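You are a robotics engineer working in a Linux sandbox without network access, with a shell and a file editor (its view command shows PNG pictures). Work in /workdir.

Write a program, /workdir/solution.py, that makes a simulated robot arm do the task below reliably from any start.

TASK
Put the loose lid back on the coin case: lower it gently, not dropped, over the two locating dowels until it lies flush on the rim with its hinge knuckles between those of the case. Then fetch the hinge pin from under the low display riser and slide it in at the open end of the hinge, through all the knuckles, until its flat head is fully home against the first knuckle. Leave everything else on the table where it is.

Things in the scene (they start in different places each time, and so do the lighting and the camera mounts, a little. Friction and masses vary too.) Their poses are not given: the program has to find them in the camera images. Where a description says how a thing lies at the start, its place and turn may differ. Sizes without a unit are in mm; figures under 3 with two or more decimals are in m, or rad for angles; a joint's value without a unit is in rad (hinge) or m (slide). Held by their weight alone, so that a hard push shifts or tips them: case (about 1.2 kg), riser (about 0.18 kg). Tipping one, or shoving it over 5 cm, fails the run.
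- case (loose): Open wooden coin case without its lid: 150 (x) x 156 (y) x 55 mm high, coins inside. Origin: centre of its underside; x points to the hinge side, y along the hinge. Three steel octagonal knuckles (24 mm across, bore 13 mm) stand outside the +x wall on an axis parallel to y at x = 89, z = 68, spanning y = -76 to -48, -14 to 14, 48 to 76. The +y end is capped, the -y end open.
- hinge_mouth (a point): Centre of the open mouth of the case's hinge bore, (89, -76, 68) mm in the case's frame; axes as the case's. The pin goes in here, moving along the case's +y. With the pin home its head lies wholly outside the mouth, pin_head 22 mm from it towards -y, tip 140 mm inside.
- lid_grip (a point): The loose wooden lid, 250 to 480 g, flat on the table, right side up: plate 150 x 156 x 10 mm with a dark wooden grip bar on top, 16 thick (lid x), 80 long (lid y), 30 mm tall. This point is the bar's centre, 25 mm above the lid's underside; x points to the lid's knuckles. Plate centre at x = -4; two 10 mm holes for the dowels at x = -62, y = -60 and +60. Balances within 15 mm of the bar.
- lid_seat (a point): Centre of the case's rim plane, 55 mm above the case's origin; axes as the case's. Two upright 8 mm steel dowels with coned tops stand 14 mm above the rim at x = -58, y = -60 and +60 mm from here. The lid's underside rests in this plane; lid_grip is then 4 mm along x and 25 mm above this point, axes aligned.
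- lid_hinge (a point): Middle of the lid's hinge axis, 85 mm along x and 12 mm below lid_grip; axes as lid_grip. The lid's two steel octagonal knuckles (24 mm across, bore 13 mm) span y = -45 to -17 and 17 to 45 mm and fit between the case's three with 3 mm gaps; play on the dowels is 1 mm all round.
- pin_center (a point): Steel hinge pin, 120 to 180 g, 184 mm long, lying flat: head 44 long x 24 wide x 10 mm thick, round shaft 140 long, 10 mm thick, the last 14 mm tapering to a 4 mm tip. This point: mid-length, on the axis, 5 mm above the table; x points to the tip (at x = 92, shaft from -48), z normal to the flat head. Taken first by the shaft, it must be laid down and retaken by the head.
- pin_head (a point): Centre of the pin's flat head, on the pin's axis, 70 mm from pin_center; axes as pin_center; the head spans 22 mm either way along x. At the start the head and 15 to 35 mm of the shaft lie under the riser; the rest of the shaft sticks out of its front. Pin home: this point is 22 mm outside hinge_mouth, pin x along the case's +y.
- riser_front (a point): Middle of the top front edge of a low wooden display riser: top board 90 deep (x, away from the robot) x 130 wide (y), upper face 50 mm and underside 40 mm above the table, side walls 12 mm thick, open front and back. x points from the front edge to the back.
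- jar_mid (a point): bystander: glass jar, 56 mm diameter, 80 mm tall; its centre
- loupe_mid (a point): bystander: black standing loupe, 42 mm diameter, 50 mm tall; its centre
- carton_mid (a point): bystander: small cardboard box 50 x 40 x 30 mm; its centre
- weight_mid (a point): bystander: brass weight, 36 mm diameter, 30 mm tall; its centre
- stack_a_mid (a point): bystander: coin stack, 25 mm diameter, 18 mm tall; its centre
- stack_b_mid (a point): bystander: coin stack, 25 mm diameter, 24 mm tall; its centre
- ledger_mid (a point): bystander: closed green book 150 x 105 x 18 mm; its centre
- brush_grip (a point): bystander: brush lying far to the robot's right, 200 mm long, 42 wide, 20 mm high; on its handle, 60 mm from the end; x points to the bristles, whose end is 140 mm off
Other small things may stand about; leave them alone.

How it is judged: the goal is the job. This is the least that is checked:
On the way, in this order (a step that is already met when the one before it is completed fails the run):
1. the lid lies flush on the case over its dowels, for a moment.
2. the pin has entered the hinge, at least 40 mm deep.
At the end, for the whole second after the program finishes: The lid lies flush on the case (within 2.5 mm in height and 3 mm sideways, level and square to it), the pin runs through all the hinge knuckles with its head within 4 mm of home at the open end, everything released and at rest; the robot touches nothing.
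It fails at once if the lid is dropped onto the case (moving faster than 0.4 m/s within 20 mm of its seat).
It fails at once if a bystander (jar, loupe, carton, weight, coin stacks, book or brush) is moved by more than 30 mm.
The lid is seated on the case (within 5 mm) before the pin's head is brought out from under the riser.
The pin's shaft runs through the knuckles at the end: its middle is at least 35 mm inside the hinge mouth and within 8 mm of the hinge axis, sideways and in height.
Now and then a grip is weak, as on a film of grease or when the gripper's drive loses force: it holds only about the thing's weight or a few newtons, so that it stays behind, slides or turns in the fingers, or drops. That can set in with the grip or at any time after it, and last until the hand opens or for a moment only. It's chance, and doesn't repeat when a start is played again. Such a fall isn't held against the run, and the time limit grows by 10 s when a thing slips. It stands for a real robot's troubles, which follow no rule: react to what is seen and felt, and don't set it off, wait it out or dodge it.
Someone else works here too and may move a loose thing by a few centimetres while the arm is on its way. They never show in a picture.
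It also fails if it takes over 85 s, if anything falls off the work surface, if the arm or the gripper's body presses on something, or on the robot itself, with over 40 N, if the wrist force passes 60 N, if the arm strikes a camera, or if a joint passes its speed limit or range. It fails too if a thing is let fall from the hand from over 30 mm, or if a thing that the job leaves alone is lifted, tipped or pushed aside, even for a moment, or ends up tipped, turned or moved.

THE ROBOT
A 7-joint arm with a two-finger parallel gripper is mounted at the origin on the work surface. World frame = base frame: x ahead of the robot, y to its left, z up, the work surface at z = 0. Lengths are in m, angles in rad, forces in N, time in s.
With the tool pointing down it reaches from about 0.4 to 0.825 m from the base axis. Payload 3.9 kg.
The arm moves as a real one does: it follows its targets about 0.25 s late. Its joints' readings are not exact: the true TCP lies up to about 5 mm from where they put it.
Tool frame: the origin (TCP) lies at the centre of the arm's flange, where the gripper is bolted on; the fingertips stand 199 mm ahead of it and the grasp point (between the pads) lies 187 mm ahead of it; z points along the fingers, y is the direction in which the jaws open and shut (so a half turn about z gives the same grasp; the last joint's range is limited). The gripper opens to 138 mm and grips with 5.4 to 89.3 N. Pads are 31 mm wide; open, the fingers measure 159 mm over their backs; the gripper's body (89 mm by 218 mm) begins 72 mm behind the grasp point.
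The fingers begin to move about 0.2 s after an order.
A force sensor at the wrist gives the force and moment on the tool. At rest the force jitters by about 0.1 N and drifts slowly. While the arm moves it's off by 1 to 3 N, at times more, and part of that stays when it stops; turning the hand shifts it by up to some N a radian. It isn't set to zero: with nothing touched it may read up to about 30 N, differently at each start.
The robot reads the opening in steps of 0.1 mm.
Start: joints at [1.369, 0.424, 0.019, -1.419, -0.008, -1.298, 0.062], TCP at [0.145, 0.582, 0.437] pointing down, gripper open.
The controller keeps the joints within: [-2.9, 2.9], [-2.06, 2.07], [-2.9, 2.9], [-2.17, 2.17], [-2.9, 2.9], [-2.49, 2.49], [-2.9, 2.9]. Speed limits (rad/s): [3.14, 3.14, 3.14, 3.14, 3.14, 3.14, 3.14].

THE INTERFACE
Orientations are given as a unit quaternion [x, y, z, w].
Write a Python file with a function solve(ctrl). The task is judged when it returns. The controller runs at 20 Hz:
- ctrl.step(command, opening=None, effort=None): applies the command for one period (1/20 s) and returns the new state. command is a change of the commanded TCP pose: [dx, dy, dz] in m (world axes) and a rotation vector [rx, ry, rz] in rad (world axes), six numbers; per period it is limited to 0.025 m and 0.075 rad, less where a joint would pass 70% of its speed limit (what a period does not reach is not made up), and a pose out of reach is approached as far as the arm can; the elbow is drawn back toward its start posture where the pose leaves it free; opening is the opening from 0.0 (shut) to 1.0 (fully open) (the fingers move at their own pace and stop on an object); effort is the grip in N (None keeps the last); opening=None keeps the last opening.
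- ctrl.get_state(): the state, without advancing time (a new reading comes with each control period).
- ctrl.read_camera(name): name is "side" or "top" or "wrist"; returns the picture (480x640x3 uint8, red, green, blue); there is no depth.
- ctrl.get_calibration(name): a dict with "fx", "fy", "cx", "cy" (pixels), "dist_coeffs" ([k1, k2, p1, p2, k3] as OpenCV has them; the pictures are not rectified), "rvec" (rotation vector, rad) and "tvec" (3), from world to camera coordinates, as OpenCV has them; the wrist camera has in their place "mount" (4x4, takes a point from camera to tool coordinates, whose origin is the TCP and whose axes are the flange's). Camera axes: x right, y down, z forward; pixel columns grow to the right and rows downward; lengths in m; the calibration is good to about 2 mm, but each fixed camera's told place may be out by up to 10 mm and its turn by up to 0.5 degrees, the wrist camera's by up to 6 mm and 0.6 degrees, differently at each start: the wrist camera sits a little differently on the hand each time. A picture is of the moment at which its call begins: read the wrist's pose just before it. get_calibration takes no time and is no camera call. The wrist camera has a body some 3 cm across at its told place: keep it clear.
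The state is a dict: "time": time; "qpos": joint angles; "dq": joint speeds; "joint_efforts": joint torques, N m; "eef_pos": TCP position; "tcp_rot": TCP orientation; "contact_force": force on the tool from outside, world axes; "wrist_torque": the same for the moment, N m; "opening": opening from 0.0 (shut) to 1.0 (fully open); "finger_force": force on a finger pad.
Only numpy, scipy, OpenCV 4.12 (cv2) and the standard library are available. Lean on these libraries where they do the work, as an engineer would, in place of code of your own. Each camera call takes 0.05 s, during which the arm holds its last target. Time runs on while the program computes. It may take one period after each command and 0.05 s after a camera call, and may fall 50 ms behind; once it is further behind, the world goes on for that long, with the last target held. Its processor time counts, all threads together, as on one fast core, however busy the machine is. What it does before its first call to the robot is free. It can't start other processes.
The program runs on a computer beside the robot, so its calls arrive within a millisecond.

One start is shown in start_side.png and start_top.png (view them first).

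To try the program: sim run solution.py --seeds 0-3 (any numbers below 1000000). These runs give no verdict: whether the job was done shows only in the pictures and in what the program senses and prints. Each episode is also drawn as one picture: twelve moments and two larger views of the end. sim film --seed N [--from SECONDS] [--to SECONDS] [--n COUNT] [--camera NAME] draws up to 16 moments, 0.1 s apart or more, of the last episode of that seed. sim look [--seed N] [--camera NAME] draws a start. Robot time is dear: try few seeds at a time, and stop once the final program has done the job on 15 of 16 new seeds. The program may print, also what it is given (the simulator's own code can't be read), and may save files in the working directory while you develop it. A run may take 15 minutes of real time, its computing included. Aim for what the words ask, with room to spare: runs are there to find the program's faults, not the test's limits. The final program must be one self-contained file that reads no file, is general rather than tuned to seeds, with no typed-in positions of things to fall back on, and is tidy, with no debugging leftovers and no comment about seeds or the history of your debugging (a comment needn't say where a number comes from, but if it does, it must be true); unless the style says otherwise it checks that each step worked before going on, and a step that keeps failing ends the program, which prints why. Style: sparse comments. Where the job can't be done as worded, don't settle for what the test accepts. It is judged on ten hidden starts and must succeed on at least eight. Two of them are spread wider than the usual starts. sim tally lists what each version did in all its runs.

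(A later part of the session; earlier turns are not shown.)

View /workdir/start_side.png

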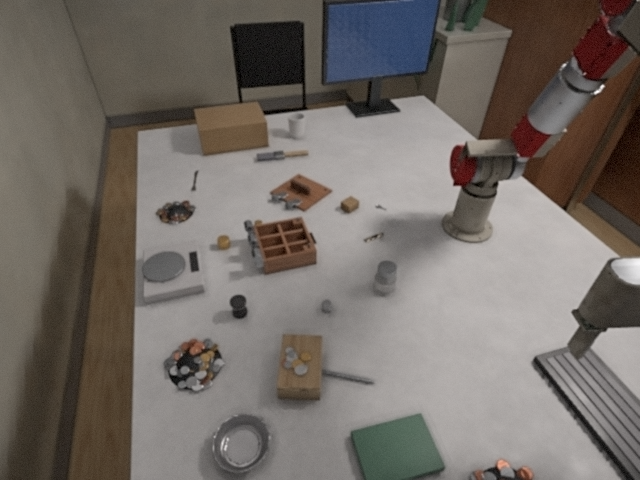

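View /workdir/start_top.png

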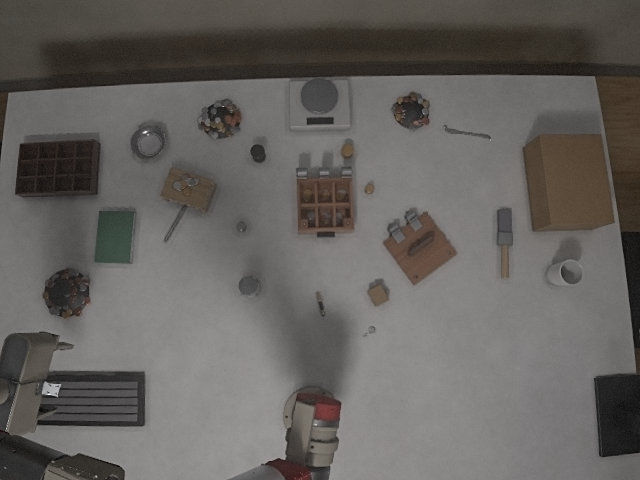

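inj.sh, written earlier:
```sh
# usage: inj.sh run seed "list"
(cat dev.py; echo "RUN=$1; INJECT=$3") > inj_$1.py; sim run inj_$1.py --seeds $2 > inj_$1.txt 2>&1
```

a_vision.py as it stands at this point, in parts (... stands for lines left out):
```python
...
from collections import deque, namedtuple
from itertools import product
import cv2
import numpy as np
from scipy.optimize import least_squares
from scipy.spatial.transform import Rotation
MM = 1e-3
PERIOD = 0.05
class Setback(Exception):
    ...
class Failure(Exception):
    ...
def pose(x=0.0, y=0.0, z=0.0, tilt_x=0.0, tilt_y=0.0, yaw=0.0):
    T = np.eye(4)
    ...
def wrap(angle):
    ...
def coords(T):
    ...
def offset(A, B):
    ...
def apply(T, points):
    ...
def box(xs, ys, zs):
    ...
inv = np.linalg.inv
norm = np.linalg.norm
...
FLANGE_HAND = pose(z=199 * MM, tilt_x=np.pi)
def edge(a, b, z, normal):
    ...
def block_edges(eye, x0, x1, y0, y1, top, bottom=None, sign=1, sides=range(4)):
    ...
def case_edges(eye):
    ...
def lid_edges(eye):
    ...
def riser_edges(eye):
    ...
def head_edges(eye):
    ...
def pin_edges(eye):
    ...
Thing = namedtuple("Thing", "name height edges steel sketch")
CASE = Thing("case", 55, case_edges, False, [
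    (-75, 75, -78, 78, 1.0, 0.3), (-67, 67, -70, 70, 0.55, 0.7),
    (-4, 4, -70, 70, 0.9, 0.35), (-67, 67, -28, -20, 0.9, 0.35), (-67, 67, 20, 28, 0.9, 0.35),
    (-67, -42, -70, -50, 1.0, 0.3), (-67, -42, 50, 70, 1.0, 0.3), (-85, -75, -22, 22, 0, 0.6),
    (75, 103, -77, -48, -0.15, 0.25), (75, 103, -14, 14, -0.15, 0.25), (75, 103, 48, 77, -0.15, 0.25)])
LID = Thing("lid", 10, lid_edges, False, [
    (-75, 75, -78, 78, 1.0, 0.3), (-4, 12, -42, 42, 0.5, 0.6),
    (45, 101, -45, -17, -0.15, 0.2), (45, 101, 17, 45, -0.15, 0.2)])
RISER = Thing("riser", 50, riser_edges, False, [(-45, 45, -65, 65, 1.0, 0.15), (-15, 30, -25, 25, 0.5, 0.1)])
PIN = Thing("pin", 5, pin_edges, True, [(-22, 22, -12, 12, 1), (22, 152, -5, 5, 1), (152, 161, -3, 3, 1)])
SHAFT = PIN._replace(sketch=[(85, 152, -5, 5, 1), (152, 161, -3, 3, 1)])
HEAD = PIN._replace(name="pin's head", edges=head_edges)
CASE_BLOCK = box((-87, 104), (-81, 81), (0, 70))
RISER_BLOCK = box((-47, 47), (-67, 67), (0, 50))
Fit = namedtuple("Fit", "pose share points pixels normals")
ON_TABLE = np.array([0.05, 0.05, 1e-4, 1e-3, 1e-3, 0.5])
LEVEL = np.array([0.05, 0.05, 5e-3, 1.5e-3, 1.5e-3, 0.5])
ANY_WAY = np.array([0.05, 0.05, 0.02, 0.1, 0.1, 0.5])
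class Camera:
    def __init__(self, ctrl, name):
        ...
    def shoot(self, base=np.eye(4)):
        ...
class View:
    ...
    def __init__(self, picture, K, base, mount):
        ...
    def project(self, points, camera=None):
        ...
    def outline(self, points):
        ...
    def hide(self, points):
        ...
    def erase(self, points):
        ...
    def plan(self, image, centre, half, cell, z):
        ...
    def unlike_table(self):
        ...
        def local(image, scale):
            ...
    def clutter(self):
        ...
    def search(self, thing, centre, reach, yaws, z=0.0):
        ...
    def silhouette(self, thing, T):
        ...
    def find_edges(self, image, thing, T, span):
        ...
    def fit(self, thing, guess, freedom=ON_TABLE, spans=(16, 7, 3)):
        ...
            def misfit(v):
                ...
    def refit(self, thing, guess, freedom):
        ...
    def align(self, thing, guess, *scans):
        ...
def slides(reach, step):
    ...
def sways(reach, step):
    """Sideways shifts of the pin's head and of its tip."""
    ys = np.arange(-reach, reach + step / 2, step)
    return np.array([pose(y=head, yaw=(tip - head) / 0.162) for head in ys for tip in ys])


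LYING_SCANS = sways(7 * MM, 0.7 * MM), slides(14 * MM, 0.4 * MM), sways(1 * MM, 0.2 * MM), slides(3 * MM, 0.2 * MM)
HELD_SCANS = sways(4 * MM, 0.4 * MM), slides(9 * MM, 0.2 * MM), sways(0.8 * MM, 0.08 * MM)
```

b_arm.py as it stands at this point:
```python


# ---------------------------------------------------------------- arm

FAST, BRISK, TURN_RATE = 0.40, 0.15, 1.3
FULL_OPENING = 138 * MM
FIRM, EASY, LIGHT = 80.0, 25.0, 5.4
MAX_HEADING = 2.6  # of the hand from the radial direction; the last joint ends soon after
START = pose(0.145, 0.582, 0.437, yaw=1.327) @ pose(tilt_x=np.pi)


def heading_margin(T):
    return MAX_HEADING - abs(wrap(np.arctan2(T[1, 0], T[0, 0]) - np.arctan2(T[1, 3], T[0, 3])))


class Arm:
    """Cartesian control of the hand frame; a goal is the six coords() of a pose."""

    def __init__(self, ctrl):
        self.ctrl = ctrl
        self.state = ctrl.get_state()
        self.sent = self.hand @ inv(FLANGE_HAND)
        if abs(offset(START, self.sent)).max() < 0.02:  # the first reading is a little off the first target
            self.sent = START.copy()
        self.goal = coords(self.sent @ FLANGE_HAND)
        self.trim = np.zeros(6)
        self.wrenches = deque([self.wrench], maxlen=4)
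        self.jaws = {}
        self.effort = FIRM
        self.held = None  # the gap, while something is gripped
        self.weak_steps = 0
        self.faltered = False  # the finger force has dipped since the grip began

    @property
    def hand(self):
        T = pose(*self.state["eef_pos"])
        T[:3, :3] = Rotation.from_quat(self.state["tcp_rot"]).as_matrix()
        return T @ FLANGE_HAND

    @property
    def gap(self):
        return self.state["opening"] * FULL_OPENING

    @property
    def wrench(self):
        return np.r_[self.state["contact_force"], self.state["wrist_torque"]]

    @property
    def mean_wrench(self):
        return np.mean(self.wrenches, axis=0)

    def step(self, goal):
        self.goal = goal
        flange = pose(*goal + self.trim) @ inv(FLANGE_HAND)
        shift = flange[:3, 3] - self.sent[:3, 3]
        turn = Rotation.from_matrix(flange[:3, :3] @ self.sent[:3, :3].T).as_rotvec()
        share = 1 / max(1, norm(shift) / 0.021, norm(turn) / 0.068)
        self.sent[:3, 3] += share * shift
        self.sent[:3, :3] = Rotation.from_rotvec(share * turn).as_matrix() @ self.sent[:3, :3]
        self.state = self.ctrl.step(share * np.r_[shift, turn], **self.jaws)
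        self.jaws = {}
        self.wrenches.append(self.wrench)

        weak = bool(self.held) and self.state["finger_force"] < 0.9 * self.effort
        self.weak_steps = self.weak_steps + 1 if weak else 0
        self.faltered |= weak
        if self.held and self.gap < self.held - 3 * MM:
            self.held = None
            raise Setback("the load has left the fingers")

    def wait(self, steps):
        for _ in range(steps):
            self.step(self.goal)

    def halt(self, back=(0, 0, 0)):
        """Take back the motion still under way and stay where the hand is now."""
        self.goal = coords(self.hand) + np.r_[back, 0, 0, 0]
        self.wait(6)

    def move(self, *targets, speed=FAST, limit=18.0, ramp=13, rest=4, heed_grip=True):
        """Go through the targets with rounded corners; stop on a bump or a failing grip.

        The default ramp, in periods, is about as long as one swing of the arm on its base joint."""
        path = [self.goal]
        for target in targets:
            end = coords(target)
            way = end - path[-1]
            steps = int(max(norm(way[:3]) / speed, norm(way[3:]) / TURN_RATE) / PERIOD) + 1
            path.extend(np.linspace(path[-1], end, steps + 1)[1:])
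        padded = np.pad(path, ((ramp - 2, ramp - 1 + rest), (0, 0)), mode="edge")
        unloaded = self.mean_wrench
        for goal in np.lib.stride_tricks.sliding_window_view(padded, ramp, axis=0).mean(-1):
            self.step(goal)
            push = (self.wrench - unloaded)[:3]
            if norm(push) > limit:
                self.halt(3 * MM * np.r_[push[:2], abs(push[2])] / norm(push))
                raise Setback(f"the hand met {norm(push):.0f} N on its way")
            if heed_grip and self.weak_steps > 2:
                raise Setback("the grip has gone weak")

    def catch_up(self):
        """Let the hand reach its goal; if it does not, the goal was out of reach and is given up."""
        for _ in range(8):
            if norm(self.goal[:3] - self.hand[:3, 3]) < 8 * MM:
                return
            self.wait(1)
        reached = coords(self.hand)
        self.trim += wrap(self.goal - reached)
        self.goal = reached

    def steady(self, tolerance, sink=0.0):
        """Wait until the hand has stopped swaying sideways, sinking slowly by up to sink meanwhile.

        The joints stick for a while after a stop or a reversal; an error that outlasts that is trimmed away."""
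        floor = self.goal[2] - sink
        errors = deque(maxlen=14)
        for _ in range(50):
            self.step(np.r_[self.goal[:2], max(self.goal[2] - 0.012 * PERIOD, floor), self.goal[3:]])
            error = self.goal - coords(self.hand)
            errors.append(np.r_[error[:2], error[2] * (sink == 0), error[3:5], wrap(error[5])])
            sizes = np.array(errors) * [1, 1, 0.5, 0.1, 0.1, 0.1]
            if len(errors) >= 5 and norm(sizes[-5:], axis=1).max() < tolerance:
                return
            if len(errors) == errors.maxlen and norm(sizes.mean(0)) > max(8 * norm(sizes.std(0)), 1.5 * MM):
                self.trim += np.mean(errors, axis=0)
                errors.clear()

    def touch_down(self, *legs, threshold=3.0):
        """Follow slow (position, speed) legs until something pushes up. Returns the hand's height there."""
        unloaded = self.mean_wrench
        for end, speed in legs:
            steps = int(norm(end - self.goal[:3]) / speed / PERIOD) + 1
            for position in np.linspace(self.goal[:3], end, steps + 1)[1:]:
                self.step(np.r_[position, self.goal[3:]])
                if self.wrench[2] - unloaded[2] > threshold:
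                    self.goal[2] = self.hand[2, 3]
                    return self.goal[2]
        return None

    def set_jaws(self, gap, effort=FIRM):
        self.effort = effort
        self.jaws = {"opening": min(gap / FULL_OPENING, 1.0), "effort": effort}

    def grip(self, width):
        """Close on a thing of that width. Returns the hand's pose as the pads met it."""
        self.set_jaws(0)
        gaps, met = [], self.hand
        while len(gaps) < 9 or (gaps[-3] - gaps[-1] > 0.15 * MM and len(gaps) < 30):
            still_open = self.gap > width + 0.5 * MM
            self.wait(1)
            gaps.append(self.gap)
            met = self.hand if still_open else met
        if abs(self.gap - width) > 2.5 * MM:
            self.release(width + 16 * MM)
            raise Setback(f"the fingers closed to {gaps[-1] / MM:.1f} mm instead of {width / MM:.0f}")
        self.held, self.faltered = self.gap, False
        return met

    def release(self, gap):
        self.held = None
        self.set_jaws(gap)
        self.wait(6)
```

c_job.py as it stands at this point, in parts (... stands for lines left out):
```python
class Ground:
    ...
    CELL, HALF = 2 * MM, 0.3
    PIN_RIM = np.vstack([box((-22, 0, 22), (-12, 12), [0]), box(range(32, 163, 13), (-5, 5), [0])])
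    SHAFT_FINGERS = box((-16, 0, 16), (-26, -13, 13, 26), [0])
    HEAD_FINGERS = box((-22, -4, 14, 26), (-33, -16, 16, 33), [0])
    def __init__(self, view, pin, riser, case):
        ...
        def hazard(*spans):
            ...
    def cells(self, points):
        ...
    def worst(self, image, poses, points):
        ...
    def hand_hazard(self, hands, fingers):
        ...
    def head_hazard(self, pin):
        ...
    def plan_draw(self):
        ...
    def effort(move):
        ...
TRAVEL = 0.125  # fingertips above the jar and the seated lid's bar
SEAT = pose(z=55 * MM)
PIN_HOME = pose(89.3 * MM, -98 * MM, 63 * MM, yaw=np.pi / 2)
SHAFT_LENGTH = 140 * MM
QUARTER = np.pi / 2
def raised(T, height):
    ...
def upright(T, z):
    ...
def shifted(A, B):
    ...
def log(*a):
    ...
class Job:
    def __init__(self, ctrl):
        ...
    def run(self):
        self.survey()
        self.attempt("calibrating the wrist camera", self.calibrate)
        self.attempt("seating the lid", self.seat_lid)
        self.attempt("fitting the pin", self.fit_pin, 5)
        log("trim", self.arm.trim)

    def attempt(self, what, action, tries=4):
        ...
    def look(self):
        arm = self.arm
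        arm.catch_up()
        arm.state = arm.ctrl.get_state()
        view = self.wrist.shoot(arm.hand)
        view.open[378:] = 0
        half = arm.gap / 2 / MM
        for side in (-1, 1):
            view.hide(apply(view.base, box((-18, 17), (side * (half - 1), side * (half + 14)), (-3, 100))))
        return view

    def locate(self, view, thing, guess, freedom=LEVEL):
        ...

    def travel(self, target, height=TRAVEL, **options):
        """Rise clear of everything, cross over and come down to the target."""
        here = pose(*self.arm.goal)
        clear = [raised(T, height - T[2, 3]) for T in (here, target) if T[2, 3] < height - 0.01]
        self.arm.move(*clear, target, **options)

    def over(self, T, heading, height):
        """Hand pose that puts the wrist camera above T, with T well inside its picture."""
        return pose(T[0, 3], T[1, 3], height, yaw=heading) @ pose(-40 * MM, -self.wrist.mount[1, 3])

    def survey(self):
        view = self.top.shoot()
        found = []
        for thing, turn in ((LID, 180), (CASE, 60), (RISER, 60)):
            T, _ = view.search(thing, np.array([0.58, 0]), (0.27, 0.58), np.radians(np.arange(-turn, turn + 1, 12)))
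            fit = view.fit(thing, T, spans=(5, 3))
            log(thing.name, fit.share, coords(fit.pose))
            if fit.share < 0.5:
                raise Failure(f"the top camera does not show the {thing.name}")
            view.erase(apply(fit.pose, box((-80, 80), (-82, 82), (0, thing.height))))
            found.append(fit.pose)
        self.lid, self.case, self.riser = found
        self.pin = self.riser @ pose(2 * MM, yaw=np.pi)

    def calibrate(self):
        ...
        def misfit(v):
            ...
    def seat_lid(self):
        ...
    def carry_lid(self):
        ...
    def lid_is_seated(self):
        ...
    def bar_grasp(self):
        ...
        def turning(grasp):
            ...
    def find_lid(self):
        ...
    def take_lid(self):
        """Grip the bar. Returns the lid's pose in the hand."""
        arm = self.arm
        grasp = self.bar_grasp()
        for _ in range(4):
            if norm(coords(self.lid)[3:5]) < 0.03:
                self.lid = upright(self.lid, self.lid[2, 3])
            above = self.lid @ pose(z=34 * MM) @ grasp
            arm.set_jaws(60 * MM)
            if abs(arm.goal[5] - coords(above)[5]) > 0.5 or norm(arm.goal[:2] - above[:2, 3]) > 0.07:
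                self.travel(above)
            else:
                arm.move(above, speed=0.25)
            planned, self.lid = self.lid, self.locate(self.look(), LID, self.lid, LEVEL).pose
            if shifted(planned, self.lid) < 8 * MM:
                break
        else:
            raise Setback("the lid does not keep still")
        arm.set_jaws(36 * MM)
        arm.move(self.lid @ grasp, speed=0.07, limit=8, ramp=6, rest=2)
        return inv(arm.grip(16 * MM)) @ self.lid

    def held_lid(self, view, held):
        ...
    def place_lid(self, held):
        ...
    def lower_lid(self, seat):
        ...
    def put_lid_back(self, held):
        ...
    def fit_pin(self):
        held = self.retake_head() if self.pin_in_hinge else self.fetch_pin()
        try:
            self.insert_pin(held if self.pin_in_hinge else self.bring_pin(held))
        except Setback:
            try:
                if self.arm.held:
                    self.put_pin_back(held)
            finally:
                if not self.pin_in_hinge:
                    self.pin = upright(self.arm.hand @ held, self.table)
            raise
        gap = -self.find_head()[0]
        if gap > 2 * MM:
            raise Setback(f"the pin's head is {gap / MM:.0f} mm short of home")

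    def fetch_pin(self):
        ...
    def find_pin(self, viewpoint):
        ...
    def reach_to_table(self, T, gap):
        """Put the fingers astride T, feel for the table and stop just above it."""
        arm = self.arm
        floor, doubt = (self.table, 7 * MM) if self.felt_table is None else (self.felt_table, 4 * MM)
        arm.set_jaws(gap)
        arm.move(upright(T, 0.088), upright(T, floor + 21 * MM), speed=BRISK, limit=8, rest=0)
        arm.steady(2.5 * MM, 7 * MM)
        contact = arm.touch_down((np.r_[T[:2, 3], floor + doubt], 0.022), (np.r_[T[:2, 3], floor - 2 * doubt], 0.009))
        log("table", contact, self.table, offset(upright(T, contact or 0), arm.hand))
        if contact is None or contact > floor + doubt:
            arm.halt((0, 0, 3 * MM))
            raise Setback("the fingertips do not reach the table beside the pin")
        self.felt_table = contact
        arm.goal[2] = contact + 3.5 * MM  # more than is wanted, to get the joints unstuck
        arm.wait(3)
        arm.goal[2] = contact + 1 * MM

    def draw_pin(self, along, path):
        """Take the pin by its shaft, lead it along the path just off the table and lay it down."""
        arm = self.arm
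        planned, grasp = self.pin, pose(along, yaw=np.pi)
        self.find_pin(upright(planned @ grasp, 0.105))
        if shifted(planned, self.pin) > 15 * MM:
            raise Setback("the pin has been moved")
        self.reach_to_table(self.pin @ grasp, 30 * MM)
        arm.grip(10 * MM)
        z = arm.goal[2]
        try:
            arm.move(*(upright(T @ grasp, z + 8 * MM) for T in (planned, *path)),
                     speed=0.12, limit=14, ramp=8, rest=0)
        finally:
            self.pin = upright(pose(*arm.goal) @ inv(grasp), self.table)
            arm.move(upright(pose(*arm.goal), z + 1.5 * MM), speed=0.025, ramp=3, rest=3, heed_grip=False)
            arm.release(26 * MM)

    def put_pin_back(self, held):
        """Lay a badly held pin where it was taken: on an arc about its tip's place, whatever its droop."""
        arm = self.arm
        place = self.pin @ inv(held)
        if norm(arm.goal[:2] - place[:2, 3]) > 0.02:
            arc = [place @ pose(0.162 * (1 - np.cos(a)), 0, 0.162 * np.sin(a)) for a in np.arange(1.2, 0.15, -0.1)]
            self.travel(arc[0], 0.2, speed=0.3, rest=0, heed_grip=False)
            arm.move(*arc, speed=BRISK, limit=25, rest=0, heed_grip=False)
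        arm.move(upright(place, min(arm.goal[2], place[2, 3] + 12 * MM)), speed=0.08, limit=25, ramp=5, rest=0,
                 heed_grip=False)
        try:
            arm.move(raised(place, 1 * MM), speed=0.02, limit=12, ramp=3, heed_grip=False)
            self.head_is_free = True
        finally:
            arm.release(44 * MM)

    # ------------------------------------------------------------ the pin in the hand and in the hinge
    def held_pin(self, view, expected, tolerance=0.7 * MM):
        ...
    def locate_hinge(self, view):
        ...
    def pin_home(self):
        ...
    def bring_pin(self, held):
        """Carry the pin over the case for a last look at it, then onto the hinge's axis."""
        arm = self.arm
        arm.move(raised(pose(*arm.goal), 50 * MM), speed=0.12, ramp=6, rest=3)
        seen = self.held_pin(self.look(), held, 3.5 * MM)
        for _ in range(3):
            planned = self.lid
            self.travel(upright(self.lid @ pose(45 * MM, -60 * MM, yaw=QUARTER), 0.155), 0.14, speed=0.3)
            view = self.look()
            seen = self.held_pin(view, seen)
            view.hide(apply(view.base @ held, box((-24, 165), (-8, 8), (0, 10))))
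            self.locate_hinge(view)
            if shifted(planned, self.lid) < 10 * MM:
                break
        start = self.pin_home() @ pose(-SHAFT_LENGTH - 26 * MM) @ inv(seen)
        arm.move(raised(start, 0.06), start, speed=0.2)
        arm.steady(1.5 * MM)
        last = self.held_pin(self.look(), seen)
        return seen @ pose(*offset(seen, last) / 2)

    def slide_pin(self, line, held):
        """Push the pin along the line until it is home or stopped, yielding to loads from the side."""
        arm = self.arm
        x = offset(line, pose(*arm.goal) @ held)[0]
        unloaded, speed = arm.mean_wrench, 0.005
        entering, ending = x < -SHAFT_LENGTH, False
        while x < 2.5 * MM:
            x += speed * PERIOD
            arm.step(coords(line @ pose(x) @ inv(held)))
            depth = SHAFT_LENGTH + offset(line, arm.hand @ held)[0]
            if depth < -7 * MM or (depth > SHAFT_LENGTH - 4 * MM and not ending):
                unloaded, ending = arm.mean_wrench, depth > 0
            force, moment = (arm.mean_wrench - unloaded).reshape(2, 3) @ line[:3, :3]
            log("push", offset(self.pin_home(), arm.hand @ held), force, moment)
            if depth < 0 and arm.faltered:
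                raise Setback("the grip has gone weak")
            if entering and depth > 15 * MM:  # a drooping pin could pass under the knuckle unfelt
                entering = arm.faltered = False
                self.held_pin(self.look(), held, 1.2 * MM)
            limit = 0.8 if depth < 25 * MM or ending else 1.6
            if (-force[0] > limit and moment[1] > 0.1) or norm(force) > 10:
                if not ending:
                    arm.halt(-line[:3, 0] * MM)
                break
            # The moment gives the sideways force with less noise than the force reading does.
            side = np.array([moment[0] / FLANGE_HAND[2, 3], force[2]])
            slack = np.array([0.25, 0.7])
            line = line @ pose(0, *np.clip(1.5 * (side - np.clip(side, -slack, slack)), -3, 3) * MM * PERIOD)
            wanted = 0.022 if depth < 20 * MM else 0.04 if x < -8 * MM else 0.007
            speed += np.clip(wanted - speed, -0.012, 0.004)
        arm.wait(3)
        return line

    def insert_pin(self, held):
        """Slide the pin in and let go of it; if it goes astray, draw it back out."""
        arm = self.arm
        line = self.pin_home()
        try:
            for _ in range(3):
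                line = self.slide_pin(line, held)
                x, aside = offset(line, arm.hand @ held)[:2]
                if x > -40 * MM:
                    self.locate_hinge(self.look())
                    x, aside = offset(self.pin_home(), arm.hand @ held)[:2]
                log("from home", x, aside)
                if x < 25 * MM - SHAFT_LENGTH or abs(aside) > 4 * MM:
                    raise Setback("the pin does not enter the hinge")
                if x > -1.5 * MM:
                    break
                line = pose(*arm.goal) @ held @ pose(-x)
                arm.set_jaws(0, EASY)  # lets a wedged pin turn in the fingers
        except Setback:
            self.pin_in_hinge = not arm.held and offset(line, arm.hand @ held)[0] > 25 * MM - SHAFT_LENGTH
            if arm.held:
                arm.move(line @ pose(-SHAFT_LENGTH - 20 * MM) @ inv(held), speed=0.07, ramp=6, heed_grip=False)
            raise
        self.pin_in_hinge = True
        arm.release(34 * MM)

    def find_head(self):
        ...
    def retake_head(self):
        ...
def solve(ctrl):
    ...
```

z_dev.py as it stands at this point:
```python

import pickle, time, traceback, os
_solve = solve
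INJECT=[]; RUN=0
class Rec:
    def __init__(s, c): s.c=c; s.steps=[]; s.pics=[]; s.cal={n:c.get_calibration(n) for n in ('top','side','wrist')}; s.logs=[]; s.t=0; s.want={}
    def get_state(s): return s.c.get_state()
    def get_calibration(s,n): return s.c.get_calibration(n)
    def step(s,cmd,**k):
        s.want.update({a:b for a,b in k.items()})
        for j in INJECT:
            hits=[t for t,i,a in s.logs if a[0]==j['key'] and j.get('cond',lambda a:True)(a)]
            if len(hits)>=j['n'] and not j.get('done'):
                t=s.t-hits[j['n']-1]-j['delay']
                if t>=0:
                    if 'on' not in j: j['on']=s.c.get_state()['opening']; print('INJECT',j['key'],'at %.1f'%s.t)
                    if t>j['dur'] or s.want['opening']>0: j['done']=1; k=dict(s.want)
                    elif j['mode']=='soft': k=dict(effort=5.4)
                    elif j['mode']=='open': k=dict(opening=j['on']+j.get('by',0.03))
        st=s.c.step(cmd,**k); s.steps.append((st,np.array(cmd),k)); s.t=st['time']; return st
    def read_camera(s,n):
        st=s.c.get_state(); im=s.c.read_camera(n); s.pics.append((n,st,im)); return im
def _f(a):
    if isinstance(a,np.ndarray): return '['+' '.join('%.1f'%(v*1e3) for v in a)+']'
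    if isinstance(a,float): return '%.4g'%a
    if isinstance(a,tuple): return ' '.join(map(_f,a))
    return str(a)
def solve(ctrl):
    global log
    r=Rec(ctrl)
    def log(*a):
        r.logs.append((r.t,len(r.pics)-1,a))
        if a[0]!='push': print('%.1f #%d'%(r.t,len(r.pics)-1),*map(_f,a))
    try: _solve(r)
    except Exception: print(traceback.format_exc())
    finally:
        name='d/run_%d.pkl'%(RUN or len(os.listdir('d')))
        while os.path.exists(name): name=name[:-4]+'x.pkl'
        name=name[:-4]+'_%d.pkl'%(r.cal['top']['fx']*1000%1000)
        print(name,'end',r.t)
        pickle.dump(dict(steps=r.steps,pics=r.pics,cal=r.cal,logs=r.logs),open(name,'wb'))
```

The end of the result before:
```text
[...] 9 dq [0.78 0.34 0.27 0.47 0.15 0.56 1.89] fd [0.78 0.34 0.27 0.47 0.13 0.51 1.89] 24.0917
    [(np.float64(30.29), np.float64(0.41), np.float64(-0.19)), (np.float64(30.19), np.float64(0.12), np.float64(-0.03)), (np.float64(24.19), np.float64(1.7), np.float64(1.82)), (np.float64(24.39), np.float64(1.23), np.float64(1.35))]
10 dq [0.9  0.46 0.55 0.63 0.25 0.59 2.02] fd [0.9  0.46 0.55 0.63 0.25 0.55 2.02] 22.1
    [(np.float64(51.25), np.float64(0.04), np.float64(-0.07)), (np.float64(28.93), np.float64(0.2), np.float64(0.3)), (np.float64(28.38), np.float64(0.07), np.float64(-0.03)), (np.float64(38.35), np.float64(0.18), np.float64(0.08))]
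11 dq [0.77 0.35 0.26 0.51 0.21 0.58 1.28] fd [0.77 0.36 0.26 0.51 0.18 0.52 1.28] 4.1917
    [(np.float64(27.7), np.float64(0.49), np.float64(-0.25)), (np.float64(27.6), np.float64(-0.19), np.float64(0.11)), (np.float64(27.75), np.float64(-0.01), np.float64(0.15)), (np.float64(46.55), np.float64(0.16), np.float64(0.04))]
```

```bash
cd /workdir && cat > wk3.py <<'EOF'
import pickle,glob,sys,numpy as np
np.set_printoptions(linewidth=200,suppress=True)
for a in sys.argv[1:]:
    n,t0,t1=a.split(':')
    d=pickle.load(open(glob.glob(f'd/run_{n}_*')[0],'rb'))
    print(a)
    for st,c,k in d['steps']:
        if float(t0)<=st['time']<=float(t1): print('%.2f f%.1f g%.1f z%.1f'%(st['time'],st['finger_force'],st['opening']*138,st['eef_pos'][2]*1e3-199),np.round(st['contact_force'],1),np.round(st['wrist_torque'],2),'q7 %.1f dq %.2f tau %.2f'%(st['qpos'][6]*1e3,st['dq'][6],st['joint_efforts'][6]),k or '')
EOF
python3 wk3.py 12:35.2:36 11:27.3:28 9:29.9:30.5 13:40.7:41.3
```

```text
12:35.2:36
35.22 f4.1 g30.0 z0.5 [  0.5 -11.1   9.4] [ 0.37  0.18 -0.  ] q7 641.1 dq -0.02 tau -0.16 
35.27 f5.0 g30.0 z0.4 [  0.6 -11.   10.7] [0.47 0.18 0.01] q7 640.1 dq -0.02 tau -0.05 
35.32 f5.2 g30.0 z0.4 [  0.6 -11.1  11. ] [ 0.5   0.16 -0.  ] q7 639.1 dq -0.02 tau -0.15 
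35.37 f4.8 g30.0 z0.4 [  0.8 -11.   10.3] [0.46 0.14 0.02] q7 638.2 dq -0.02 tau -0.15 {'opening': 0.0, 'effort': 80.0}
35.42 f4.4 g30.0 z0.5 [  0.8 -10.9   9.5] [0.43 0.14 0.01] q7 637.2 dq -0.02 tau -0.05 
35.47 f4.2 g30.0 z0.4 [  0.9 -11.    9.1] [0.43 0.12 0.01] q7 636.3 dq -0.02 tau -0.17 
35.52 f4.0 g30.0 z0.4 [  1.  -11.1   8.7] [ 0.4   0.11 -0.01] q7 635.4 dq -0.01 tau -0.14 
35.57 f4.2 g24.1 z0.4 [ 0.9 -9.9  8.7] [ 0.47  0.13 -0.01] q7 643.2 dq 0.42 tau -0.13 
35.62 f3.4 g13.2 z0.4 [  0.7 -10.    7.4] [ 0.54  0.09 -0.03] q7 643.5 dq -0.04 tau -0.18 
35.67 f82.3 g8.9 z0.5 [ 1.2 -8.7  4.3] [0.39 0.02 0.  ] q7 632.6 dq 0.71 tau 0.14 
35.72 f80.5 g8.9 z0.5 [ 1.3 -9.9  3.8] [ 0.59 -0.08 -0.01] q7 638.9 dq 0.01 tau -0.07 
35.77 f81.5 g8.9 z0.5 [ 2.  -9.9  4.6] [ 0.57 -0.16  0.  ] q7 638.7 dq -0.02 tau -0.08 
35.82 f81.7 g8.9 z0.5 [ 2.1 -9.5  5.5] [ 0.64 -0.12 -0.02] q7 637.6 dq -0.02 tau -0.17 
35.87 f80.4 g8.9 z0.5 [ 2.9 -9.   2.8] [ 0.72 -0.26 -0.02] q7 636.5 dq -0.04 tau -0.18 
35.92 f80.2 g8.9 z0.5 [ 1.9 -9.9  3.1] [ 0.54 -0.24 -0.  ] q7 633.1 dq -0.09 tau -0.09 
35.97 f79.6 g8.9 z0.5 [  1.7 -10.8   1.4] [ 0.33 -0.2   0.02] q7 628.9 dq -0.16 tau -0.14 
11:27.3:28
27.30 f4.0 g30.0 z0.6 [-16.3  -0.1   3.3] [ 0.16  0.57 -0.15] q7 183.3 dq -0.01 tau -0.18 
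27.35 f4.0 g30.0 z0.6 [-15.8  -0.2   3.7] [ 0.17  0.53 -0.17] q7 182.5 dq -0.01 tau -0.14 
27.40 f3.9 g30.0 z0.6 [-15.9  -0.    3.4] [ 0.17  0.54 -0.16] q7 181.6 dq -0.02 tau -0.08 
27.45 f3.8 g30.0 z0.6 [-15.9  -0.3   3.2] [ 0.15  0.52 -0.16] q7 180.6 dq -0.02 tau -0.17 {'opening': 0.0, 'effort': 80.0}
27.50 f3.6 g30.0 z0.6 [-15.5  -0.1   2.5] [ 0.19  0.43 -0.16] q7 179.7 dq -0.01 tau -0.12 
27.55 f3.4 g30.0 z0.6 [-15.    0.2   2.2] [ 0.22  0.34 -0.17] q7 179.3 dq 0.02 tau -0.18 
27.60 f3.1 g30.0 z0.6 [-14.9   0.3   1.5] [ 0.23  0.28 -0.16] q7 181.0 dq -0.03 tau -0.13 
27.65 f3.6 g24.1 z0.6 [-17.1   1.4   2.2] [ 0.51  0.49 -0.22] q7 186.6 dq -0.19 tau -0.19 
27.70 f3.1 g13.2 z0.6 [-15.2  -0.8   1.7] [ 0.21  0.44 -0.19] q7 185.8 dq -0.09 tau -0.21 
27.75 f83.6 g8.7 z0.6 [-14.9  -1.4  -1.1] [-0.27  0.12 -0.05] q7 173.5 dq 0.49 tau 0.01 
27.80 f82.6 g8.7 z0.6 [-14.   -1.4  -2.7] [-0.21 -0.03 -0.15] q7 180.9 dq -0.01 tau -0.16 
27.85 f82.4 g8.7 z0.6 [-13.3  -1.   -2.3] [-0.04 -0.1  -0.15] q7 175.7 dq -0.14 tau -0.13 
27.90 f82.9 g8.7 z0.6 [-15.6   3.   -0.7] [ 0.83  0.35 -0.11] q7 170.7 dq -0.00 tau -0.12 
27.95 f81.4 g8.7 z0.6 [-13.6   1.2  -3.3] [ 0.34 -0.07 -0.15] q7 170.8 dq 0.00 tau -0.11 
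28.00 f80.0 g8.9 z0.7 [-15.3   0.1  -4.5] [ 0.14  0.2  -0.15] q7 170.6 dq -0.00 tau -0.15 
9:29.9:30.5
29.94 f3.9 g30.0 z0.6 [ 6.6 -0.3  8.1] [ 0.16  0.04 -0.01] q7 614.2 dq 0.01 tau 0.14 
29.99 f3.9 g30.0 z0.6 [ 6.5 -0.4  8.1] [0.09 0.02 0.  ] q7 614.3 dq 0.01 tau 0.11 
30.04 f3.5 g30.0 z0.6 [ 6.8 -0.2  7.5] [ 0.11  0.01 -0.01] q7 614.4 dq 0.01 tau 0.15 {'opening': 0.0, 'effort': 80.0}
30.09 f3.6 g30.0 z0.6 [ 6.6 -0.3  7.6] [ 0.14  0.01 -0.  ] q7 614.5 dq 0.02 tau 0.09 
30.14 f3.6 g30.0 z0.6 [ 6.7 -0.3  7.7] [0.14 0.02 0.01] q7 614.7 dq 0.00 tau 0.19 
30.19 f3.7 g30.0 z0.6 [ 6.7 -0.4  7.9] [ 0.12  0.02 -0.  ] q7 614.8 dq 0.00 tau 0.10 
30.24 f5.0 g24.1 z0.6 [ 5.   1.  10.1] [ 0.49  0.42 -0.  ] q7 613.5 dq 0.12 tau 0.13 
30.29 f3.7 g13.2 z0.6 [6.1 2.9 6.1] [ 0.57 -0.23 -0.07] q7 616.3 dq 0.03 tau 0.09 
30.34 f85.7 g8.7 z0.6 [3.6 2.6 7.6] [0.68 0.31 0.04] q7 606.6 dq 0.41 tau 0.14 
30.39 f83.1 g8.9 z0.6 [6.4 0.8 6.8] [ 0.25 -0.1   0.  ] q7 611.1 dq 0.02 tau 0.14 
30.44 f83.9 g8.9 z0.6 [5.2 1.4 8.4] [ 0.44  0.28 -0.  ] q7 610.9 dq 0.02 tau 0.09 
30.49 f83.9 g8.9 z0.6 [5.  1.3 8.5] [0.37 0.29 0.01] q7 611.0 dq -0.02 tau 0.16 
13:40.7:41.3
40.71 f4.9 g30.0 z0.4 [ 5.4 15.1  3. ] [-0.36  0.08  0.05] q7 -813.9 dq -0.02 tau -0.20 
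40.76 f4.9 g30.0 z0.4 [ 5.7 15.2  3. ] [-0.33  0.09  0.07] q7 -814.5 dq -0.01 tau -0.15 
40.81 f4.4 g30.0 z0.4 [ 5.9 15.1  2.2] [-0.32  0.08  0.05] q7 -815.0 dq -0.01 tau -0.18 {'opening': 0.0, 'effort': 80.0}
40.86 f4.2 g30.0 z0.4 [ 5.9 15.   1.6] [-0.32  0.08  0.06] q7 -815.4 dq -0.01 tau -0.12 
40.91 f4.0 g30.0 z0.4 [ 5.8 14.9  1.3] [-0.32  0.1   0.06] q7 -815.9 dq -0.01 tau -0.18 
40.96 f3.8 g30.0 z0.4 [ 5.9 14.9  1. ] [-0.33  0.1   0.06] q7 -816.4 dq -0.01 tau -0.15 
41.01 f3.7 g24.1 z0.4 [ 5.4 14.6  1.1] [-0.38  0.14 -0.09] q7 -806.6 dq 0.06 tau -0.17 
41.06 f5.2 g13.2 z0.4 [ 6.5 14.5  0.3] [-0.1   0.17  0.05] q7 -808.4 dq -0.06 tau -0.09 
41.11 f81.8 g8.9 z0.4 [ 6.1 15.   0.6] [-0.4   0.12  0.07] q7 -813.5 dq -0.04 tau -0.07 
41.16 f81.3 g8.9 z0.5 [ 6.5 14.5 -0.6] [-0.45  0.06  0.07] q7 -814.2 dq -0.01 tau -0.15 
41.21 f81.1 g8.9 z0.5 [ 6.6 14.4 -1.1] [-0.47  0.01  0.06] q7 -814.7 dq -0.01 tau -0.10 
41.26 f81.1 g8.9 z0.5 [ 6.7 14.3 -1.4] [-0.49 -0.    0.07] q7 -815.1 dq -0.01 tau -0.11
```

```bash
cd /workdir && python3 - <<'EOF'
def edit(f):
    global s,name; name=f; s=open(f).read()
def save(): open(name,'w').write(s)
def between(a,b,new):
    global s
    i=s.index(a); j=s.index(b,i); s=s[:i]+new+s[j:]
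def sub(a,b):
    global s
    assert s.count(a)==1,(a,s.count(a)); s=s.replace(a,b)

edit('a_vision.py')
sub('HELD_SCANS = sways(4 * MM, 0.4 * MM)','HELD_SCANS = sways(6 * MM, 0.5 * MM)')
save()

edit('b_arm.py')
sub('''            push = (self.wrench - unloaded)[:3]
            if norm(push) > limit:
                self.halt(3 * MM * np.r_[push[:2], abs(push[2])] / norm(push))
''','''            push = (self.wrench - unloaded)[:3]
            push[2] = max(push[2], 0)  # taking up a load or leaving the table is no bump
            if norm(push) > limit:
                self.halt(3 * MM * push / norm(push))
''')
between('    def grip(self','    def release','''    def grip(self, width):
        """Close gently on a thing of that width. Returns the hand's pose as the pads met it."""
        start, gaps, met = self.gap, [], self.hand
        for count in range(1, 40):
            wanted = start - count * 4 * MM
            self.set_jaws(wanted if wanted > width - 6 * MM else 0)
            still_open = self.gap > width + 0.5 * MM
            self.wait(1)
            gaps.append(self.gap)
            met = self.hand if still_open else met
            if wanted < width - 26 * MM and gaps[-3] - gaps[-1] < 0.15 * MM:
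                break
        if abs(self.gap - width) > 2.5 * MM:
            self.release(width + 16 * MM)
            raise Setback(f"the fingers closed to {gaps[-1] / MM:.1f} mm instead of {width / MM:.0f}")
        self.held, self.faltered = self.gap, False
        return met

''')
save()

edit('c_job.py')
sub('''((LID, 180), (CASE, 60), (RISER, 60))''','''((LID, 180), (CASE, 60), (RISER, 84))''')
sub('''        self.lid, self.case, self.riser = found
''','''        self.lid, self.case, self.riser = found
        if self.riser[:2, 0] @ self.riser[:2, 3] < 0:
            self.riser = self.riser @ pose(yaw=np.pi)
''')
sub('''    def over(self, T''','''    def open_hand(self):
        """Rise until the fingertips are clear of everything, then open fully."""
        if self.arm.goal[2] < 0.1:
            self.arm.move(upright(pose(*self.arm.goal), 0.11), speed=0.3, ramp=6, rest=0)
        self.arm.set_jaws(FULL_OPENING)

    def over(self, T''')
sub('''        arm = self.arm
        if arm.goal[2] < 0.08:
            arm.move(upright(pose(*arm.goal), 0.11), speed=0.3, ramp=6, rest=0)
        arm.set_jaws(FULL_OPENING)
''','''        self.open_hand()
''')
sub('''        arm = self.arm
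        arm.move(upright(pose(*arm.goal), 0.11), speed=0.3, ramp=6, rest=0)
        arm.set_jaws(FULL_OPENING)
        arm.move(upright(self.lid @''','''        self.open_hand()
        self.arm.move(upright(self.lid @''')
sub('''        contact = arm.touch_down((np.r_[T[:2, 3], floor + doubt]''','''        unloaded = arm.mean_wrench[2]
        contact = arm.touch_down((np.r_[T[:2, 3], floor + doubt]''')
sub('''        arm.wait(3)
        arm.goal[2] = contact + 1 * MM
''','''        arm.wait(3)
        for _ in range(6):
            if arm.wrench[2] - unloaded > 9:
                arm.wait(1)
        arm.goal[2] = contact + 1 * MM
''')
sub('''            arm.move(upright(pose(*arm.goal), z + 1.5 * MM), speed=0.025, ramp=3, rest=3, heed_grip=False)
            arm.release(26 * MM)
''','''            self.lay_down(upright(pose(*arm.goal), z + 1.5 * MM), 26 * MM)

    def lay_down(self, place, gap):
        try:
            self.arm.move(place, speed=0.025, limit=12, ramp=3, heed_grip=False)
        finally:
            self.arm.release(gap)
''')
sub('''        try:
            arm.move(raised(place, 1 * MM), speed=0.02, limit=12, ramp=3, heed_grip=False)
            self.head_is_free = True
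        finally:
            arm.release(44 * MM)
''','''        self.lay_down(raised(place, 1 * MM), 44 * MM)
        self.head_is_free = True
''')
sub('held, 3.5 * MM)','held, 4.5 * MM)')
sub('''  # lets a wedged pin turn in the fingers
''','''  # lets a wedged pin turn in the fingers
            if x < -5 * MM:
                raise Setback("the pin jams in the hinge")
''')
sub('''            raise Setback(f"the pin's head is {gap / MM:.0f} mm short of home")
''','''            raise Setback(f"the pin's head is {gap / MM:.0f} mm short of home")
        return gap
''')
sub('''        self.attempt("fitting the pin", self.fit_pin, 5)
        log("trim", self.arm.trim)
''','''        gap = self.attempt("fitting the pin", self.fit_pin, 5)
        log("trim", self.arm.trim)
        print(f"Done: the lid is seated and the pin's head is {abs(gap) / MM:.1f} mm from home.")
''')
save()
EOF
cat > mk.sh <<'EOF'
cat a_vision.py b_arm.py c_job.py > core.py; cat core.py z_dev.py > dev.py
python3 - <<'EOP'
import re
s=open('core.py').read()
s=s.replace('def log(*a):\n    pass\n\n\n','')
s=re.sub(r'^ *(log\(|info = ).*\n','',s,flags=re.M)
open('solution.py','w').write(s)
EOP
EOF
sh mk.sh; python3 -m pyflakes solution.py 2>&1 | head; awk 'length>120' solution.py; wc -l solution.py
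sh inj.sh 14 52 "[dict(key='held pin',n=1,delay=1.2,dur=0.3,mode='open')]" &
sh inj.sh 15 14 "[dict(key='held pin',n=3,delay=0.3,dur=0.15,mode='open',by=0.008)]" &
wait; cat inj_14.txt inj_15.txt
```

```text
            pin, score, likeness = max(((*view.align(PIN, found, *LYING_SCANS), likeness) for found, likeness in matches),
1107 solution.py
seed 52: ran (85.72 s, 1.87 s of it while the program computed)
  peaks (forces smoothed over 0.04 s; joint_speed as a share of its limit): {'wrist_N': 29.27, 'joint_speed': 0.44}
  printed:
    0.0 #0 lid 1 [582.2 -213.1 -0.0 0.0 0.0 430.5]
    0.0 #0 case 1 [428.6 6.8 0.0 0.0 -0.0 -196.1]
    0.0 #0 riser 1 [639.4 306.1 0.0 -0.0 0.0 -438.3]
    3.0 #1 case 1 [424.1 14.1 -4.3 0.1 0.1 -193.2]
    5.0 #2 case 1 [420.8 19.7 -4.4 0.2 0.4 -192.9]
    6.8 #3 case 1 [425.2 25.2 -4.3 0.2 0.1 -192.0]
    6.8 #3 calibration 0.1893 [-0.2 -2.6 -3.8 6.4 2.4 3.4] [2.0 -5.4 -1.7 0.7 0.0 -3.5]
    8.4 #4 lid 1 [583.2 -200.1 -1.9 3.0 -5.3 430.7] [196.7 -184.9 -55.1 3.4 -4.6 626.2]
    9.7 #5 lid 0.9918 [583.3 -200.3 -1.8 -0.0 0.1 429.7]
    12.3 #6 held lid 1 [0.2 0.0 -0.1 2.5 11.4 -1.1] [0.4 0.5 -17.8 -8.1 -0.6 1568.1]
    14.2 #7 held lid 0.728 [0.1 -0.1 0.2 -0.6 7.2 1.1] [0.6 0.5 -17.7 -8.5 -0.7 1569.0]
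    14.2 #7 case 1 [425.9 19.3 -1.7 0.6 -0.1 -195.3]
    16.1 #7 settled [0.5 0.4 41.1 0.2 -0.1 -2.2]
    18.9 #7 contact 0.0003773 [-0.2 -1.5 0.4 0.9 0.2 -0.2]
    20.5 #8 lid 1 [424.0 20.1 53.2 4.7 0.4 -196.0] [-2.0 0.4 -0.1 3.9 1.3 -0.7]
    22.4 #9 riser 1 [637.0 321.3 -4.7 0.0 0.0 -432.9]
    22.4 #9 pin 0.722 0.5637 [638.8 337.7 -1.7 -0.0 0.0 2695.8] [16.0 -28.4 -1.7 -0.0 0.0 -7.4]
    22.4 #9 draw 0.085 1.849 0.13 -0.015 2.22e-16 1 0.07727
    24.2 #10 riser 1 [637.1 321.0 -4.3 0.1 0.0 -433.3]
    24.2 #10 pin 0.7228 0.4761 [638.4 339.1 -1.7 -0.0 0.0 2698.9] [1.0 -1.1 0.0 -0.0 0.0 3.1]
    27.2 #10 table 0.0007844 -0.001738 [-0.2 0.2 0.0 -0.1 -0.2 0.6]
    30.5 s, fitting the pin: the grip has gone weak
    32.3 #11 pin 0.7806 0.5002 [544.5 401.2 -1.7 -0.0 0.0 2676.7] [-2.4 -3.3 0.0 -0.0 0.0 -19.1]
    36.0 #12 pin 0.7544 0.4545 [544.3 400.1 -1.7 -0.0 0.0 2676.7] [-0.3 1.1 0.0 -0.0 0.0 0.0]
    41.5 #12 table 0.0007919 -0.001738 [-0.5 -1.7 0.0 -3.1 1.7 -0.2]
    43.5 s, fitting the pin: the grip has gone weak
    43.9 s, fitting the pin: the hand met 20 N on its way
    47.8 #13 pin 0.7854 0.5105 [542.0 400.9 -1.7 -0.0 0.0 2636.8] [0.7 -8.5 0.0 -0.0 0.0 -33.3]
    51.3 #14 pin 0.7523 0.4596 [541.6 399.4 -1.7 -0.0 0.0 2638.6] [-0.4 1.5 0.0 -0.0 0.0 1.9]
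    56.7 #14 table 0.0007857 -0.001738 [0.0 -0.8 0.0 -1.3 0.4 -0.2]
    58.3 #15 held pin 0.6299 [2.6 0.5 -0.0 0.6 0.2 15.4] [2.4] False
    INJECT held pin at 59.6
    60.1 s, fitting the pin: the load has left the fingers
    63.3 #16 pin 0.865 0.5196 [449.8 152.9 -1.7 -0.0 0.0 1550.5] [29.2 37.1 0.0 -0.0 0.0 -360.0]
    66.5 #17 pin 0.8646 0.508 [450.0 153.0 -1.7 -0.0 0.0 1551.1] [0.1 -0.2 0.0 -0.0 0.0 0.6]
    69.8 #17 table 0.0004032 -0.001738 [0.3 0.2 0.0 0.0 -0.0 0.3]
    71.5 #18 held pin 0.5514 [2.0 0.3 -0.0 1.4 0.3 -6.8] [-0.6] False
    73.3 #19 held pin 0.649 [1.6 0.3 -0.0 1.4 0.3 -7.3] [-0.1] False
    73.3 #19 lid 0.9935 [424.0 20.1 53.2 4.7 0.3 -195.9]
    73.3 #19 lid moved [0.0 0.1 0.0 0.1 -0.1 0.1]
    76.0 #20 held pin 0.5007 [2.6 -0.1 -0.0 1.4 0.3 -2.8] [0.2] False
    78.2 #21 held pin 0.4755 [2.7 0.1 -0.0 1.4 0.3 -4.6] [0.1] False
    82.5 #22 lid 1 [424.2 19.7 53.1 5.0 0.3 -196.3]
    82.5 #22 lid moved [0.3 -0.4 -0.0 0.2 0.0 -0.4]
    82.5 #22 from home 0.0005876 0.0003462
    84.3 #23 lid 1 [424.1 20.2 53.2 5.0 0.4 -195.8]
    84.3 #23 lid moved [-0.2 0.5 0.0 0.1 0.1 0.5]
    84.3 #23 head 0.483 [-1.0 -1.0 0.0 -0.0 0.0 0.0]
    84.3 #23 trim [0.0 0.0 0.0 0.0 0.0 0.0]
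    Done: the lid is seated and the pin's head is 1.0 mm from home.
    d/run_14_904.pkl end 84.3
seed 52 drawn, picture: /workdir/pics/film_15_52.png
1 run
seed 14: ran (83.74 s, 1.49 s of it while the program computed)
  peaks (forces smoothed over 0.04 s; joint_speed as a share of its limit): {'wrist_N': 15.98, 'joint_speed': 0.48}
  printed:
    0.0 #0 lid 1 [625.5 267.1 0.0 -0.0 -0.0 2812.2]
    0.0 #0 case 1 [581.3 -83.3 0.0 -0.0 -0.0 145.5]
    0.0 #0 riser 1 [578.3 -341.2 0.0 -0.0 -0.0 -188.8]
    3.5 #1 case 1 [585.5 -91.2 1.2 0.1 -0.0 149.5]
    5.4 #2 case 1 [582.2 -90.5 1.2 0.3 -0.0 149.3]
    7.3 #3 case 1 [582.1 -86.2 1.2 0.1 -0.1 149.1]
    7.3 #3 calibration 0.2063 [-2.7 -2.9 -0.2 0.7 5.2 3.8] [2.1 -2.4 0.6 0.1 -1.9 -2.6]
    9.1 #4 lid 1 [628.7 261.6 0.5 0.4 1.8 2809.1] [94.8 339.7 -55.4 0.5 3.7 2662.7]
    10.3 #5 lid 1 [629.3 261.4 0.4 -0.0 -0.1 2808.2]
    12.9 #6 held lid 0.9701 [-0.0 -0.1 -0.0 -6.4 3.1 -0.9] [-0.1 0.3 -17.5 0.9 5.2 -1572.8]
    16.7 #7 held lid 0.7313 [-0.1 0.1 0.0 0.1 -0.1 -0.5] [-0.1 0.5 -17.5 0.9 5.1 -1573.3]
    16.7 #7 case 1 [584.2 -88.8 0.6 0.4 -1.9 147.1]
    20.5 #7 settled [-0.9 1.0 27.9 0.8 -0.2 -2.6]
    22.9 #7 contact -0.0003301 [-0.1 1.0 -0.3 -2.3 0.8 -0.8]
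    24.6 #8 lid 1 [583.3 -88.6 55.7 5.6 -3.8 146.6] [-0.7 0.4 0.0 4.9 -2.7 -0.5]
    27.0 #9 riser 0.9863 [582.3 -347.8 -2.6 0.1 0.0 -195.3]
    27.0 #9 pin 0.8668 0.5225 [585.7 -358.1 0.6 -0.0 0.0 -3448.6] [-8.4 15.2 0.6 -0.0 -0.0 -118.1]
    27.0 #9 draw 0.09 1.114 0.13 0 0.45 2.5 0.009093
    28.6 #10 riser 1 [581.9 -347.8 -2.0 0.2 0.1 -195.9]
    28.6 #10 pin 0.8638 0.5678 [584.8 -359.1 0.6 -0.0 0.0 -3455.3] [0.5 1.2 0.0 -0.0 0.0 -6.8]
    31.9 #10 table 0.0006741 0.0006241 [-0.2 0.2 0.0 0.1 0.1 -0.0]
    39.4 #11 pin 0.8725 0.4817 [463.5 -316.8 0.6 -0.0 0.0 -3006.0] [-2.1 -1.8 0.0 -0.0 0.0 -7.4]
    42.8 #11 table 0.0005483 0.0006241 [0.1 -0.2 0.0 0.0 -0.2 -0.0]
    44.7 #12 held pin 0.4869 [2.0 0.9 0.1 -0.9 2.6 -14.4] [-0.8] False
    49.5 #13 held pin 0.624 [1.6 0.6 0.1 -0.9 2.6 -8.3] [0.4] False
    49.5 #13 lid 0.9936 [582.9 -88.5 55.6 5.7 -3.8 145.6]
    49.5 #13 lid moved [-0.4 0.1 -0.0 0.0 -0.0 -1.1]
    52.2 #14 held pin 0.5602 [1.6 0.7 0.1 -0.9 2.6 -10.7] [-0.1] False
    INJECT held pin at 52.5
    52.9 s, fitting the pin: the load has left the fingers
    56.6 #15 riser 1 [580.9 -347.2 -2.0 0.3 0.0 -192.3]
    56.6 #15 pin 0.7942 0.4818 [699.0 -334.4 0.6 -0.0 0.0 1672.9] [-5.1 12.6 0.0 -0.0 0.0 -54.4]
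    60.2 #16 pin 0.7654 0.436 [698.9 -333.7 0.6 -0.0 0.0 1674.7] [0.7 -0.0 0.0 -0.0 0.0 1.9]
    65.7 #16 table 0.001002 0.0006241 [-0.0 -0.5 0.0 -1.3 0.7 0.6]
    67.2 #17 held pin 0.5107 [1.1 1.2 0.0 1.9 -0.7 -14.3] [-0.6] False
    69.1 #18 held pin 0.6005 [1.0 0.3 0.0 1.9 -0.7 -6.0] [0.2] False
    69.1 #18 lid 0.9934 [583.1 -88.3 55.6 5.7 -3.9 146.1]
    69.1 #18 lid moved [0.2 0.2 -0.1 0.0 -0.1 0.6]
    73.8 #19 held pin 0.5655 [1.0 0.7 0.0 1.9 -0.7 -9.3] [-0.0] False
    76.1 #20 held pin 0.5534 [0.8 0.7 0.0 1.9 -0.7 -9.6] [0.0] False
    80.5 #21 lid 1 [583.2 -88.4 55.5 5.8 -3.8 147.3]
    80.5 #21 lid moved [0.1 -0.1 -0.0 0.2 0.1 1.2]
    80.5 #21 from home -0.0006007 0.001215
    82.3 #22 lid 1 [583.1 -87.9 55.5 5.9 -3.8 148.5]
    82.3 #22 lid moved [-0.1 0.5 -0.0 0.1 0.0 1.2]
    82.3 #22 head 0.5009 [-0.5 1.0 0.0 -0.0 0.0 0.0]
    82.3 #22 trim [0.0 0.0 0.0 0.0 0.0 0.0]
    Done: the lid is seated and the pin's head is 0.5 mm from home.
    d/run_15_904.pkl end 82.3
seed 14 drawn, picture: /workdir/pics/film_16_14.png
1 run
```

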